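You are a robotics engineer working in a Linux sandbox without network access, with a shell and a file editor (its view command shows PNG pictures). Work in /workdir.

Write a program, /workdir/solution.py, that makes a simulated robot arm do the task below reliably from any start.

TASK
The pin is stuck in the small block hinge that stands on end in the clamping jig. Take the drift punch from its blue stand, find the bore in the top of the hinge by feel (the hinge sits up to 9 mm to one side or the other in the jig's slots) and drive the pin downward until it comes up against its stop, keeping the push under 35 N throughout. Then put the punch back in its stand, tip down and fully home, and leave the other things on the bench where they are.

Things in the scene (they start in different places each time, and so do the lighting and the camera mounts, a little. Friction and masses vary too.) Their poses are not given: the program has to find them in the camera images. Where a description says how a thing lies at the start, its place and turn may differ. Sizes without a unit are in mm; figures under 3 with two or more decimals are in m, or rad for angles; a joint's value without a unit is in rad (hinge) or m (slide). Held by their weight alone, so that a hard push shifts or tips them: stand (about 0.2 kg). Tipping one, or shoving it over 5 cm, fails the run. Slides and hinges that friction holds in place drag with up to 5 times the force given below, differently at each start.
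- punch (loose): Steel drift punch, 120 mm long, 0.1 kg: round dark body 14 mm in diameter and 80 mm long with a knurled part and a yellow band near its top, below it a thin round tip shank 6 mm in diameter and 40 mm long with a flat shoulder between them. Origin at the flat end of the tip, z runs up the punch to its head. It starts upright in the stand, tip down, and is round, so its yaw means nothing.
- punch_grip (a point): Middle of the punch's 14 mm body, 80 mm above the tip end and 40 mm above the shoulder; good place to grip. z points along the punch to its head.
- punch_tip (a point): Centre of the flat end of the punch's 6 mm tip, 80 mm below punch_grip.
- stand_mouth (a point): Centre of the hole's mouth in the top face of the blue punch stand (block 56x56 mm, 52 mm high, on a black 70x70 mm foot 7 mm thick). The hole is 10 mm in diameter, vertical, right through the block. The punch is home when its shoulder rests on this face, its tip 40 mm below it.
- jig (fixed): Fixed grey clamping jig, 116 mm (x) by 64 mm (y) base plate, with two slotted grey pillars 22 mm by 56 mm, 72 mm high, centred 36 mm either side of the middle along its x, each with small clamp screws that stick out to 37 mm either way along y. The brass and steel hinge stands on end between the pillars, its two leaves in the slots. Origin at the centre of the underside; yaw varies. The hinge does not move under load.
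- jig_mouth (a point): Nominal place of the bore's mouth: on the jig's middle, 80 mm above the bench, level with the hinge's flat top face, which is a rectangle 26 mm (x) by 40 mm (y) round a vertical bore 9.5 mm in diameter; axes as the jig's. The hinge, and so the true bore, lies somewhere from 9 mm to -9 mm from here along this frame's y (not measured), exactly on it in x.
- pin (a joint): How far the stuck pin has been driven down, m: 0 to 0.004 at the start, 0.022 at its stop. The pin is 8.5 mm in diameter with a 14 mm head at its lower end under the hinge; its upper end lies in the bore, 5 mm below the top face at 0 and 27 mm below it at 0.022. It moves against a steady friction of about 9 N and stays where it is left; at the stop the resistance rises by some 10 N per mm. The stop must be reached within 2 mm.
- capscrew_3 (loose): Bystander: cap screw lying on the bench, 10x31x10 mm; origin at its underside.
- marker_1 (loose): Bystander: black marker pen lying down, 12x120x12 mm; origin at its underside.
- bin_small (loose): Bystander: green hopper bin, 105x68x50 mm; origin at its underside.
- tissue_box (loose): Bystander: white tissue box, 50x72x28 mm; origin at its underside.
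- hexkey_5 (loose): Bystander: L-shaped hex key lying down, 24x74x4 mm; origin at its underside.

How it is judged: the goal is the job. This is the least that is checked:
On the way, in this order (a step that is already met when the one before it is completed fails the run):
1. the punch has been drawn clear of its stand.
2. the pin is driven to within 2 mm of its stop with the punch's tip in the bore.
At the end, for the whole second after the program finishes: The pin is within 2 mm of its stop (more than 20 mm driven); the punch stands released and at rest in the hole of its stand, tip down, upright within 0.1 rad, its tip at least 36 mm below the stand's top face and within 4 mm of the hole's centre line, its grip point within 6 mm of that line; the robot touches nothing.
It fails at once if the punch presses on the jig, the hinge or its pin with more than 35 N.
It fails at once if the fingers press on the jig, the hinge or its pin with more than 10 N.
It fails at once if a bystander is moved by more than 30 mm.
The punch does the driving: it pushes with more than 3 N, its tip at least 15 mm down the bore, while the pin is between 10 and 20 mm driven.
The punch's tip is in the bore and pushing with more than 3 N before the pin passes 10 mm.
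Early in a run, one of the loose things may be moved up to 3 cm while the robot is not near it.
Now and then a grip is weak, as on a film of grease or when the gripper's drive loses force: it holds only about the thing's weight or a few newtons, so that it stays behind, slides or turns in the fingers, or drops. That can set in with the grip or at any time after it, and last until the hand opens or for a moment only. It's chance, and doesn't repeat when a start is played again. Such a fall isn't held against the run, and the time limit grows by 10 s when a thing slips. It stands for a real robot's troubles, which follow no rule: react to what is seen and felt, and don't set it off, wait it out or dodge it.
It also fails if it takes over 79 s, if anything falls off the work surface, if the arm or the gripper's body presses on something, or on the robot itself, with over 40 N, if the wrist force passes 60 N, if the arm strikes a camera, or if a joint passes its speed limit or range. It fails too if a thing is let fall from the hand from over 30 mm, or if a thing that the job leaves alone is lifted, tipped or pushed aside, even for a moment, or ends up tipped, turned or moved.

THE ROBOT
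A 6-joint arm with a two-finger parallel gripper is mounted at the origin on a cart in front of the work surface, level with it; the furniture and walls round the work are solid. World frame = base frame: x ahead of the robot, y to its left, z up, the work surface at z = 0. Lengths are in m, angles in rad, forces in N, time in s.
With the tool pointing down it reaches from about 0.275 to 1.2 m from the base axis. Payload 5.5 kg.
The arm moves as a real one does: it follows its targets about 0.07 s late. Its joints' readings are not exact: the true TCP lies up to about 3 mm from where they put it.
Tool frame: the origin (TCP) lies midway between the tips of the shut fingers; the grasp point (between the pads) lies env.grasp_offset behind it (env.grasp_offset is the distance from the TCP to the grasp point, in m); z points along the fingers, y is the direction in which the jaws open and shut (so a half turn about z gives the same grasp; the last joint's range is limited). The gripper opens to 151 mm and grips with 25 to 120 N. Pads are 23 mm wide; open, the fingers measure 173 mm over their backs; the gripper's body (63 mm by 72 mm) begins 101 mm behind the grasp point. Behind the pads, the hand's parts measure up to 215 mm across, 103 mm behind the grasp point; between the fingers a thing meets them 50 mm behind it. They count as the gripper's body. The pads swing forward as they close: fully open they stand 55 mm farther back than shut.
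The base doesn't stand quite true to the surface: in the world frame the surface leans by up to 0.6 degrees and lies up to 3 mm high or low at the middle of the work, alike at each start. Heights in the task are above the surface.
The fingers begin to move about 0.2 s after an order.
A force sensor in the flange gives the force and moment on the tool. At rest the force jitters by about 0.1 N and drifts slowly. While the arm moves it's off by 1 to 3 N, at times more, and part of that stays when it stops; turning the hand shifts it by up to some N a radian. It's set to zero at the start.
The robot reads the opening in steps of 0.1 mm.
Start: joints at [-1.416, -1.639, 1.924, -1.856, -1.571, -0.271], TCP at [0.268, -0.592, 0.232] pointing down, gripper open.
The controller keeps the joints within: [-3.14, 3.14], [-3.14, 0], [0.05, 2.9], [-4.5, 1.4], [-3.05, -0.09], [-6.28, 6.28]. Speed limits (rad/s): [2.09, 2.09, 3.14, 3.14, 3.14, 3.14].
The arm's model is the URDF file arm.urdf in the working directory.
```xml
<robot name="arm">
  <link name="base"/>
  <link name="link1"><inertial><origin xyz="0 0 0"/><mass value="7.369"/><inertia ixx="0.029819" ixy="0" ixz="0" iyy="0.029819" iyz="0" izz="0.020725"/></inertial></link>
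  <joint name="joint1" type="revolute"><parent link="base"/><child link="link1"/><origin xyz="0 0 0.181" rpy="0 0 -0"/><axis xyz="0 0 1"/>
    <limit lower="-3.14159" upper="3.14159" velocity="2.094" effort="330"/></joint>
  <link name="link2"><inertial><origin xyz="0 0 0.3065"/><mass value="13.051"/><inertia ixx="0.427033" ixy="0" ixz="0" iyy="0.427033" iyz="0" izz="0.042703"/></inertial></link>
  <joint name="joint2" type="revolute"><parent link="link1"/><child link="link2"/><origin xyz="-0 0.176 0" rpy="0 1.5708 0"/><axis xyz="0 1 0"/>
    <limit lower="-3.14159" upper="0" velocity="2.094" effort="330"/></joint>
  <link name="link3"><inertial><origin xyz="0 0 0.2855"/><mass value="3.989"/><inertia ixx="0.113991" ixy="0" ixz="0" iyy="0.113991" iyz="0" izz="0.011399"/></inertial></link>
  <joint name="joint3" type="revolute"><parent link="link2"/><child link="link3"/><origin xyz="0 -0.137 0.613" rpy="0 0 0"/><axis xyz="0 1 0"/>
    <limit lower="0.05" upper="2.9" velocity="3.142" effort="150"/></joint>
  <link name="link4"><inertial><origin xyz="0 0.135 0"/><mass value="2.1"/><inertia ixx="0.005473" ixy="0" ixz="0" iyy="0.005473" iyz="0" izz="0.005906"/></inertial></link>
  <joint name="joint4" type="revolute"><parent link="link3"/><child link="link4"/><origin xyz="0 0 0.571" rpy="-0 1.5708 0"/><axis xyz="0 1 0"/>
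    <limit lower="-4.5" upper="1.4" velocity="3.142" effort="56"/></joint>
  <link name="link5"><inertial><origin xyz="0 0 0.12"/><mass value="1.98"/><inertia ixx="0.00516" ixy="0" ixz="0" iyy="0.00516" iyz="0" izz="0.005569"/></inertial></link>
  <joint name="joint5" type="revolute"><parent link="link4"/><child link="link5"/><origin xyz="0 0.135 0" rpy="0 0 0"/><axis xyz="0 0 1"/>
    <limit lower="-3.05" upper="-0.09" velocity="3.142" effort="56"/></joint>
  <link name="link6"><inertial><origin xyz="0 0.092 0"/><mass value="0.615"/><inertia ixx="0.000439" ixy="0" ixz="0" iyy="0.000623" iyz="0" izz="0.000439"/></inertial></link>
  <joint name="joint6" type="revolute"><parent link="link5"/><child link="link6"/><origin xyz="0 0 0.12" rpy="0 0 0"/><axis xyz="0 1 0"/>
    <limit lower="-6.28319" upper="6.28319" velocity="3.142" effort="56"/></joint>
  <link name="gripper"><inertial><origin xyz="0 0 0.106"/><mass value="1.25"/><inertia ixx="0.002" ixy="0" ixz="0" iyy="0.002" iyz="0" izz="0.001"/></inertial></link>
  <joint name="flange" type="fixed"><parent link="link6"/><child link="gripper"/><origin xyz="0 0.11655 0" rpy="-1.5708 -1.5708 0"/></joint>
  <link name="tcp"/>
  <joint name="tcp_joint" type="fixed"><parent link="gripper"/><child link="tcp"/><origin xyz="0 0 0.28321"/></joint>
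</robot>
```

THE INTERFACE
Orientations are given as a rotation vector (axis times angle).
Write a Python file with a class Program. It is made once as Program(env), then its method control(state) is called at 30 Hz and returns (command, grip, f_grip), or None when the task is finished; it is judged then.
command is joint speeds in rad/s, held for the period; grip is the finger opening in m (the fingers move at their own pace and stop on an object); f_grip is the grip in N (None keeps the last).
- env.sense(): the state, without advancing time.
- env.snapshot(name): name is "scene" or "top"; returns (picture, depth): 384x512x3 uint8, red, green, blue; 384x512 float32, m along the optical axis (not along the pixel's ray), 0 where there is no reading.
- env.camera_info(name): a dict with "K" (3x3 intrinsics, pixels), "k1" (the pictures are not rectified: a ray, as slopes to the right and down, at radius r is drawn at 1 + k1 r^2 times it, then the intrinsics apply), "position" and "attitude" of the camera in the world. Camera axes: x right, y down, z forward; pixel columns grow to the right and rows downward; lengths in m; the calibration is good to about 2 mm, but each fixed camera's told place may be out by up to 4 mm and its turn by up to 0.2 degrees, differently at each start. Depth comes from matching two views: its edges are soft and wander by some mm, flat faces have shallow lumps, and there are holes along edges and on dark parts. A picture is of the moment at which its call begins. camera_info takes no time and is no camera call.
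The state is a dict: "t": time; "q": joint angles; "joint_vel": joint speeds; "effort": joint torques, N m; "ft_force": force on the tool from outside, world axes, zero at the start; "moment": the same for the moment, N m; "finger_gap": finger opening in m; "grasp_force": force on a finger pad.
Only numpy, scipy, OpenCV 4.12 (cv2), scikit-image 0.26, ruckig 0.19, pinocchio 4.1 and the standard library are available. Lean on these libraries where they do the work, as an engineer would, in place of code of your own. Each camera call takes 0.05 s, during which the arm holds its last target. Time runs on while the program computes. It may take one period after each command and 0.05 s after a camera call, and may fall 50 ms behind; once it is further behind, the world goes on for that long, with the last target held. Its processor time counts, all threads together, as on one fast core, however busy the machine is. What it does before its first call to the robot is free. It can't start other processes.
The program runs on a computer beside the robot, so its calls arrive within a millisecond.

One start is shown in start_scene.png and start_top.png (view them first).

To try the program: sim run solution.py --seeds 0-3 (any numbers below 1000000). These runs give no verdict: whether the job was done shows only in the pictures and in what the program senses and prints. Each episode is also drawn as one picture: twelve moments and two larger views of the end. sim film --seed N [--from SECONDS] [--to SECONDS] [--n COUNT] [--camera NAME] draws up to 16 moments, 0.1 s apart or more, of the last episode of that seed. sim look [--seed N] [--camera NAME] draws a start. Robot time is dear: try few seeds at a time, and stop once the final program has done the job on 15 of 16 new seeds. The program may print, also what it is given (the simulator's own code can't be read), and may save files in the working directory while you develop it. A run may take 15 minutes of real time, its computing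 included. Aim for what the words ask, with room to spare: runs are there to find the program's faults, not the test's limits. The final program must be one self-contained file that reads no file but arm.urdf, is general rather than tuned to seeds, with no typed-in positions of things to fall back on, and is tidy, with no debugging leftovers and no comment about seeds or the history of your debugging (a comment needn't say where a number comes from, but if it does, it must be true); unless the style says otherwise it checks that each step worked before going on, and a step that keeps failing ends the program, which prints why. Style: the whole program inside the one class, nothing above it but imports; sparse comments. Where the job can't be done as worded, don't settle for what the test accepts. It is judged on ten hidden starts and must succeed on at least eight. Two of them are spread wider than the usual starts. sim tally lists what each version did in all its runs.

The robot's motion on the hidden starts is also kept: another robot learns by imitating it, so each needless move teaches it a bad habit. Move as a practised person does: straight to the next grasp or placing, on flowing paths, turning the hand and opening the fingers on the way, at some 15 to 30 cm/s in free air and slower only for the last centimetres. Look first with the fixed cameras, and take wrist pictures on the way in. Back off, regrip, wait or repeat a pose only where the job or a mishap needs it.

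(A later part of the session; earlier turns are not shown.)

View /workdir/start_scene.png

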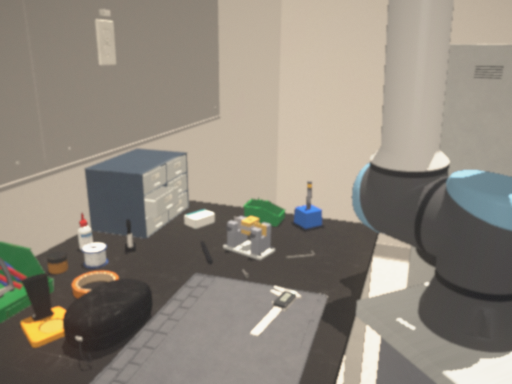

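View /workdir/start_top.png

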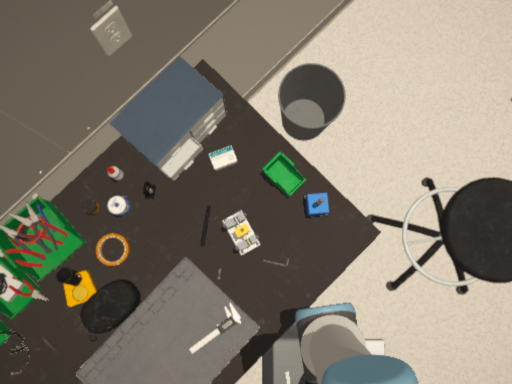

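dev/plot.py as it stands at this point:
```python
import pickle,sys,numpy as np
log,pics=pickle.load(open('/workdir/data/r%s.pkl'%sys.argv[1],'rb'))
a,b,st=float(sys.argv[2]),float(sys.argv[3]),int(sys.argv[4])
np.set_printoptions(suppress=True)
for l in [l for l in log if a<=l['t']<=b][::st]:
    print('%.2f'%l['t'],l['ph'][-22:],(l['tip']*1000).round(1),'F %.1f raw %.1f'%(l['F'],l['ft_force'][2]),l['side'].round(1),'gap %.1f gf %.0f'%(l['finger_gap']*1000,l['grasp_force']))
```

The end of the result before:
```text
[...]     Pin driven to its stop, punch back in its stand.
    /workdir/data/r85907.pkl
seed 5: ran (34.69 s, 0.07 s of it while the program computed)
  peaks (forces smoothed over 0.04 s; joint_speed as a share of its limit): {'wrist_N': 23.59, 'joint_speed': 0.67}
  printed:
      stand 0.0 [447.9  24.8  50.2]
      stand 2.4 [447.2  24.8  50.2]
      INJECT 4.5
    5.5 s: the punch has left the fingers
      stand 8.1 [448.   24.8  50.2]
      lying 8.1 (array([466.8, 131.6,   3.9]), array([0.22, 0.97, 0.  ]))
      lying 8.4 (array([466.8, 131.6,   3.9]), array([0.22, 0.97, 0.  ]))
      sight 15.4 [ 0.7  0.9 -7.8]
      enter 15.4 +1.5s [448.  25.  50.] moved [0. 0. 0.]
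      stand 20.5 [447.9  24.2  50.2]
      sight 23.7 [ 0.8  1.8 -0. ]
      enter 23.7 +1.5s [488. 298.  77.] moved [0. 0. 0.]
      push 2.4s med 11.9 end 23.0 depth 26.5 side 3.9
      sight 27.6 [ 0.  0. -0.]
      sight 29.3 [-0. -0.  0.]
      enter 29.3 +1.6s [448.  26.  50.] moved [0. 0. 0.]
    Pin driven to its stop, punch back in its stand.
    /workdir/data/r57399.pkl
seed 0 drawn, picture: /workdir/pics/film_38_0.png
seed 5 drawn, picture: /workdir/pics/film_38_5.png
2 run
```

View /workdir/pics/film_38_0.png

```bash
cd /workdir; python dev/plot.py 85907 4.6 5.7 2;python dev/plot.py 85907 8.4 22 6; sim tally
```

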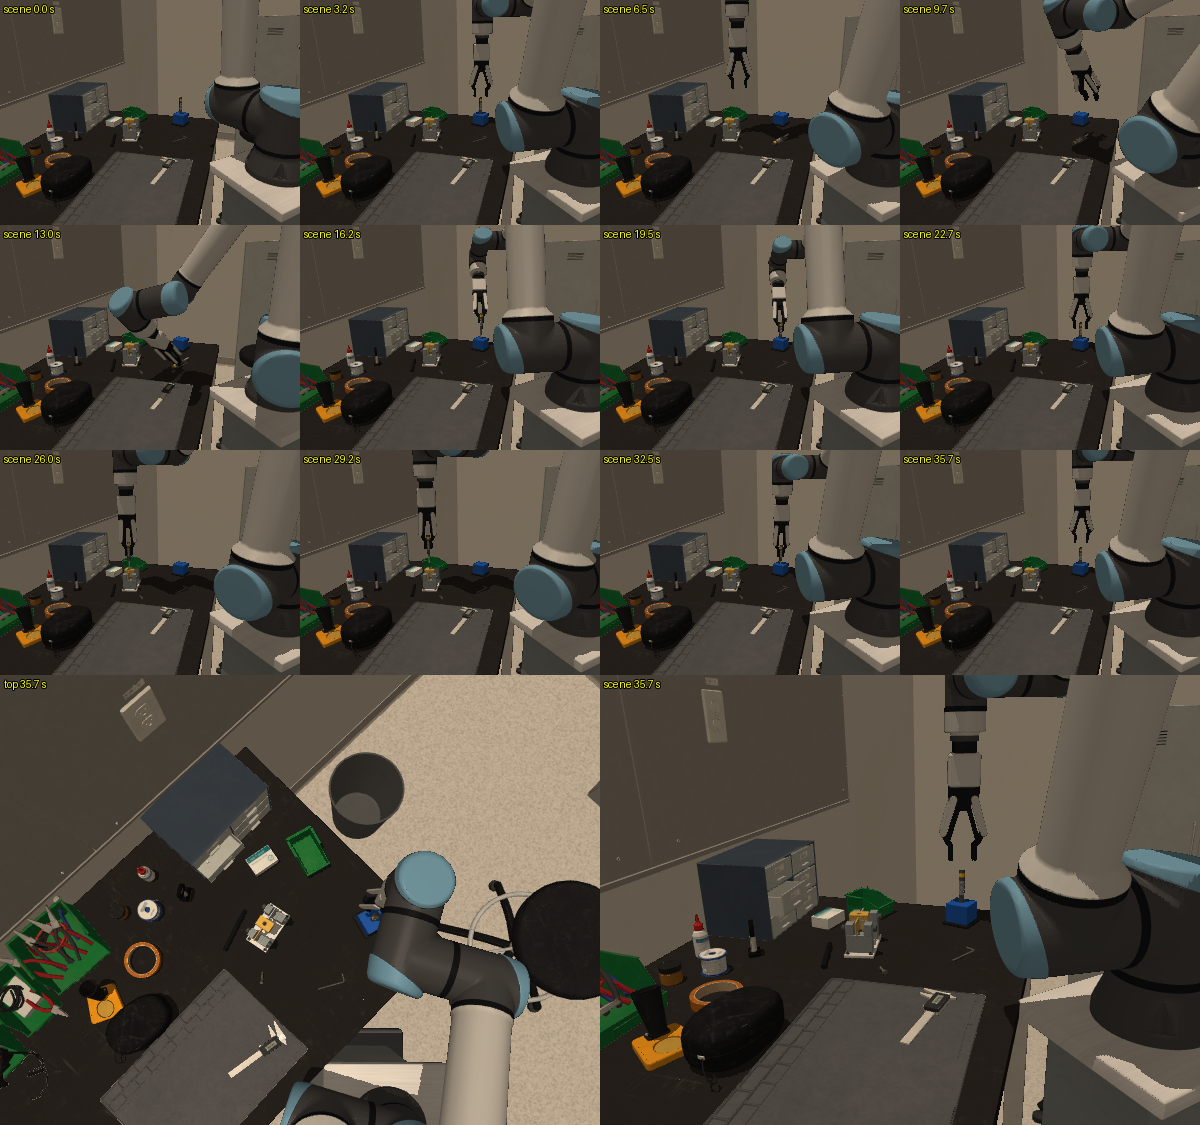

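```text
4.62 rive_pin/carry_to/move [514.2  39.1 101.4] F -0.4 raw -0.4 [-0.5 -0.9] gap 10.5 gf 70
4.68 rive_pin/carry_to/move [514.1  44.5 112.1] F 0.9 raw 0.9 [-0.4 -1. ] gap 10.5 gf 70
4.75 rive_pin/carry_to/move [513.8  53.5 119.5] F 0.9 raw 0.9 [-0.4 -1. ] gap 10.5 gf 70
4.82 rive_pin/carry_to/move [513.2  66.1 123.3] F -0.1 raw -0.1 [-0.4 -1. ] gap 10.5 gf 70
4.88 rive_pin/carry_to/move [512.3  82.1 124.2] F 0.3 raw 0.3 [-0.4 -0.8] gap 13.7 gf 5
4.95 rive_pin/carry_to/move [511.1 100.8 123.9] F -0.3 raw -0.3 [-0.4 -0.3] gap 14.5 gf 0
5.02 rive_pin/carry_to/move [510.  120.7 123.4] F -0.4 raw -0.4 [-0.4 -0.1] gap 14.5 gf 0
5.08 rive_pin/carry_to/move [508.9 140.7 123. ] F -1.2 raw -1.2 [-0.4 -0.1] gap 14.5 gf 0
5.15 rive_pin/carry_to/move [507.8 160.7 122.6] F -1.2 raw -1.2 [-0.5 -0.1] gap 14.5 gf 0
5.22 rive_pin/carry_to/move [506.7 180.7 122.3] F 0.2 raw 0.2 [-0.4 -0.1] gap 14.5 gf 0
5.28 rive_pin/carry_to/move [505.7 200.7 121.9] F -0.8 raw -0.8 [-0.4 -0.1] gap 10.7 gf 0
5.35 brake [504.6 220.6 121.6] F 1.0 raw 1.0 [-0.4 -0.1] gap 0.9 gf 0
5.42 brake [503.6 239.7 121.2] F -1.3 raw -1.3 [-0.5  1.3] gap 0.0 gf 0
5.48 brake [502.7 253.3 120.9] F -0.4 raw -0.4 [-0.4  1.8] gap -0.0 gf 0
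5.55 brake/pause [502.4 259.1 120.8] F 0.4 raw 0.4 [-0.4  1. ] gap -0.0 gf 0
5.62 retrieve/pause [502.3 259.9 120.8] F -0.0 raw -0.0 [-0.4  0. ] gap -0.0 gf 0
5.68 retrieve/pause [502.4 259.8 120.8] F 0.0 raw 0.0 [-0.4 -0.1] gap 0.0 gf 0
8.42 retrieve/pause [ 441.3 -150.   147.9] F 0.0 raw 0.0 [-0.4 -0. ] gap 45.0 gf 0
8.67 retrieve/pick_up/move [ 441.2 -149.9  147.9] F -0.1 raw -0.1 [-0.4 -0.5] gap 45.0 gf 0
8.87 retrieve/pick_up/move [ 437.7 -138.6  145.6] F -0.7 raw -0.7 [ 0.  -1.8] gap 36.0 gf 0
9.07 retrieve/pick_up/move [425.1 -98.5 137.7] F 0.0 raw 0.0 [-0.9  0.4] gap 36.0 gf 0
9.27 retrieve/pick_up/move [407.2 -42.6 126.5] F -1.4 raw -1.4 [-1.4  1.9] gap 36.0 gf 0
9.47 retrieve/pick_up/move [390.   11.4 115.7] F -2.3 raw -2.3 [-1.6  3. ] gap 36.0 gf 0
9.67 retrieve/pick_up/move [373.8  62.3 105.4] F -1.6 raw -1.6 [-2.3  4.6] gap 36.0 gf 0
9.87 retrieve/pick_up/move [357.3 114.5  95.1] F -3.8 raw -3.8 [-2.1  4.4] gap 36.0 gf 0
10.07 retrieve/pick_up/move [345.8 151.   87.2] F -4.1 raw -4.1 [-2.7  6.1] gap 36.0 gf 0
10.27 retrieve/pick_up/move [345.  154.9  70.7] F -3.1 raw -3.1 [-2.6  5.5] gap 36.0 gf 0
10.47 retrieve/pick_up/move [344.8 154.6  40.9] F -3.4 raw -3.4 [-2.6  5.6] gap 36.0 gf 0
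10.67 retrieve/pick_up/move [344.8 154.6  10.9] F -2.2 raw -2.2 [-2.9  6.4] gap 36.0 gf 0
10.87 retrieve/pick_up/move [344.8 154.6 -19.1] F -3.4 raw -3.4 [-2.6  5.7] gap 36.0 gf 0
11.07 retrieve/pick_up/move [344.5 154.3 -42.3] F -5.1 raw -5.1 [-2.3  5. ] gap 36.0 gf 0
11.27 retrieve/pick_up/pause [344.7 154.5 -44.8] F -3.6 raw -3.6 [-2.6  5.4] gap 36.0 gf 0
11.47 rieve/pick_up/lower_to [344.8 154.5  16.3] F -0.4 raw -4.1 [ 0.2 -0.4] gap 36.0 gf 0
11.67 rieve/pick_up/lower_to [344.8 154.5  14.3] F 0.3 raw -3.3 [-0.1  0.2] gap 36.0 gf 0
11.87 rieve/pick_up/lower_to [344.8 154.5  12.3] F 0.1 raw -3.5 [0.  0.1] gap 36.0 gf 0
12.07 rieve/pick_up/lower_to [344.8 154.5  10.3] F -0.1 raw -3.7 [ 0.1 -0.1] gap 36.0 gf 0
12.27 retrieve/pick_up/move [344.9 154.5   8.3] F 6.8 raw 3.2 [-2.4 -1.5] gap 36.0 gf 3
12.47 retrieve/pick_up/close [344.8 154.5   9.9] F 0.2 raw -3.4 [0.1 0.1] gap 36.0 gf 0
12.67 retrieve/pick_up/close [344.9 154.5  10.9] F 0.1 raw -3.5 [-0.5 -0.6] gap 21.7 gf 0
12.87 retrieve/pick_up/move [375.8  87.2   9.7] F 11.8 raw 8.2 [0.2 2.1] gap 5.9 gf 74
13.07 retrieve/pick_up/move [374.5  86.7  20.9] F -2.4 raw -6.1 [ 0.6 -1.1] gap 5.9 gf 73
13.27 retrieve/pick_up/move [374.8  86.9  57.5] F -1.4 raw -5.1 [ 0.4 -0.9] gap 5.9 gf 73
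13.47 retrieve/pick_up/move [374.9  87.   97.6] F -0.6 raw -4.3 [-0.1  0.1] gap 5.9 gf 73
13.67 retrieve/pick_up/move [342.9 155.4  65.8] F -1.2 raw -4.8 [-1.2  1.4] gap 5.9 gf 73
13.87 retrieve/pick_up/move [347.9 151.8 105.3] F -1.1 raw -4.7 [-1.4  1.4] gap 5.9 gf 73
14.07 retrieve/pick_up/move [366.  139.6 133.3] F 1.8 raw -1.8 [ 2.1 -1.6] gap 5.9 gf 73
14.27 retrieve/pick_up/move [391.1 122.  137. ] F 0.4 raw -3.2 [ 3.1 -2.8] gap 5.9 gf 73
14.47 retrieve/pick_up/move [416.4 104.3 137. ] F 2.6 raw -1.1 [ 6.4 -5.5] gap 5.9 gf 73
14.67 retrieve/pick_up/move [441.7  86.7 137.1] F 3.5 raw -0.1 [ 8.7 -7.7] gap 5.9 gf 73
14.87 retrieve/pick_up/move [467.   69.1 137.1] F 3.2 raw -0.4 [10.2 -9.7] gap 5.9 gf 73
15.07 retrieve/pick_up/move [492.   51.7 137. ] F 6.2 raw 2.5 [ 14.3 -12.8] gap 5.9 gf 73
15.27 put_back/carry_to/move [509.5  39.3 136.3] F 5.9 raw 2.3 [ 15.2 -13.9] gap 5.9 gf 73
15.47 put_back/carry_to/move [514.4  36.  125.1] F 7.1 raw 3.5 [ 15.5 -14.2] gap 5.9 gf 73
15.72 _back/enter/enter/move [515.4  38.2 101.1] F 7.3 raw 3.7 [ 15.6 -14. ] gap 5.9 gf 73
15.92 _back/enter/enter/move [515.1  37.5  83.9] F 6.6 raw 3.0 [ 14.9 -13.7] gap 5.9 gf 73
16.12 put_back/enter/enter [514.   36.5  62.4] F 5.8 raw 2.2 [ 15.  -13.8] gap 5.9 gf 73
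16.32 put_back/enter/enter [514.   36.3  57.2] F 0.0 raw 3.5 [-0. -0.] gap 5.9 gf 73
16.52 put_back/enter/enter [514.1  36.3  55.2] F -0.0 raw 3.5 [ 0. -0.] gap 5.9 gf 73
16.72 put_back/enter/enter [514.1  36.7  54.3] F 2.5 raw 6.0 [-1.  -0.4] gap 5.9 gf 73
16.92 put_back/enter/enter [513.1  36.3  54.1] F 4.8 raw 8.3 [-1.1  1.8] gap 5.9 gf 73
17.12 put_back/enter/enter [514.1  34.7  54.1] F 5.2 raw 8.8 [-1.9  2.3] gap 5.9 gf 74
17.32 put_back/enter/enter [516.   35.5  54.2] F 4.8 raw 8.4 [-3.5  0.4] gap 5.9 gf 74
17.52 put_back/enter/enter [516.2  37.7  54.2] F 3.6 raw 7.1 [-2.3 -0.5] gap 5.9 gf 73
17.72 put_back/enter/enter [514.6  39.1  54.2] F 2.8 raw 6.4 [-0.6  0.2] gap 5.9 gf 73
17.92 put_back/enter/enter [512.2  38.8  54.1] F 0.8 raw 4.3 [-0.3  0.6] gap 5.9 gf 73
18.12 put_back/enter/enter [511.8  38.6  53.1] F -0.4 raw 3.1 [-0.2  0.1] gap 5.9 gf 73
18.32 put_back/lower_to [511.8  38.6  51.9] F 0.1 raw 3.6 [-0.3  0.1] gap 5.9 gf 73
18.52 put_back/lower_to [511.8  38.6  45. ] F 0.0 raw 3.6 [0. 0.] gap 5.9 gf 73
18.72 put_back/lower_to [511.8  38.6  36.9] F -0.3 raw 3.3 [-0.1  0.1] gap 5.9 gf 73
18.92 put_back/lower_to [511.8  38.6  28.9] F -0.2 raw 3.3 [-0.1  0. ] gap 5.9 gf 73
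19.12 put_back/lower_to [511.8  38.6  21.5] F -0.0 raw 3.5 [ 0.2 -0. ] gap 5.9 gf 73
19.32 put_back/lower_to [511.8  38.6  18.2] F -0.6 raw 3.0 [-0.3  0.2] gap 5.9 gf 73
19.52 put_back/lower_to [511.8  38.6  16.2] F -0.1 raw 3.5 [0. 0.] gap 5.9 gf 73
19.72 put_back/release [511.8  38.6  14.3] F 8.1 raw 11.6 [-2.1  0.9] gap 5.9 gf 73
19.92 put_back/release [511.8  38.6  14.4] F 2.9 raw 6.5 [-0.8  0.5] gap 5.9 gf 73
20.12 put_back/move [511.8  38.6  14.4] F 0.7 raw 4.2 [-0.2  0.2] gap 36.2 gf 0
20.32 put_back/move [517.8  35.4  24.3] F -1.2 raw 2.3 [-1.2  0.6] gap 45.0 gf 0
20.52 put_back/move [536.7  25.5  54.2] F 0.2 raw 3.7 [-0.5  0.2] gap 45.0 gf 0
20.72 put_back/move [555.7  15.5  84.1] F 0.4 raw 4.0 [-0.4  0.3] gap 45.0 gf 0
20.92 take_from_stand/move [562.1  12.2  94.3] F -0.1 raw 3.4 [-0.5  0.2] gap 45.0 gf 0
21.17 take_from_stand/move [561.1  12.6  94.1] F -0.7 raw 2.8 [ 0.1 -0. ] gap 45.0 gf 0
21.37 take_from_stand/move [554.6  16.2  95.7] F -0.5 raw 3.0 [-0.5  0.3] gap 45.0 gf 0
21.57 take_from_stand/move [541.3  23.7  99.9] F -1.5 raw 2.0 [-2.6  1.3] gap 45.0 gf 0
21.82 take_from_stand/move [524.1  33.6 104.9] F -1.9 raw 1.6 [-4.2  3. ] gap 45.0 gf 0
version 1, dev/cap.py: 12 runs, on seeds 0-11; peak wrist force 0 N, highest fall 0 mm, largest shift of a thing to be left alone 0 mm
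version 2, dev/base.py: 1 runs, on seeds 0; peak wrist force 22 N, highest fall 0 mm, largest shift of a thing to be left alone 0 mm
version 3, dev/try.py: 18 runs, on seeds 0-17; peak wrist force 24 N, highest fall 0 mm, largest shift of a thing to be left alone 0 mm
version 4, dev/try.py: 4 runs, on seeds 0,3,5,9; peak wrist force 10 N, highest fall 93 mm, largest shift of a thing to be left alone 18 mm
version 5, dev/try.py: 1 runs, on seeds 2; peak wrist force 21 N, highest fall 0 mm, largest shift of a thing to be left alone 0 mm
version 6, dev/try.py: 2 runs, on seeds 0,5; peak wrist force 24 N, highest fall 101 mm, largest shift of a thing to be left alone 16 mm
The program as it stands hasn't run.
```

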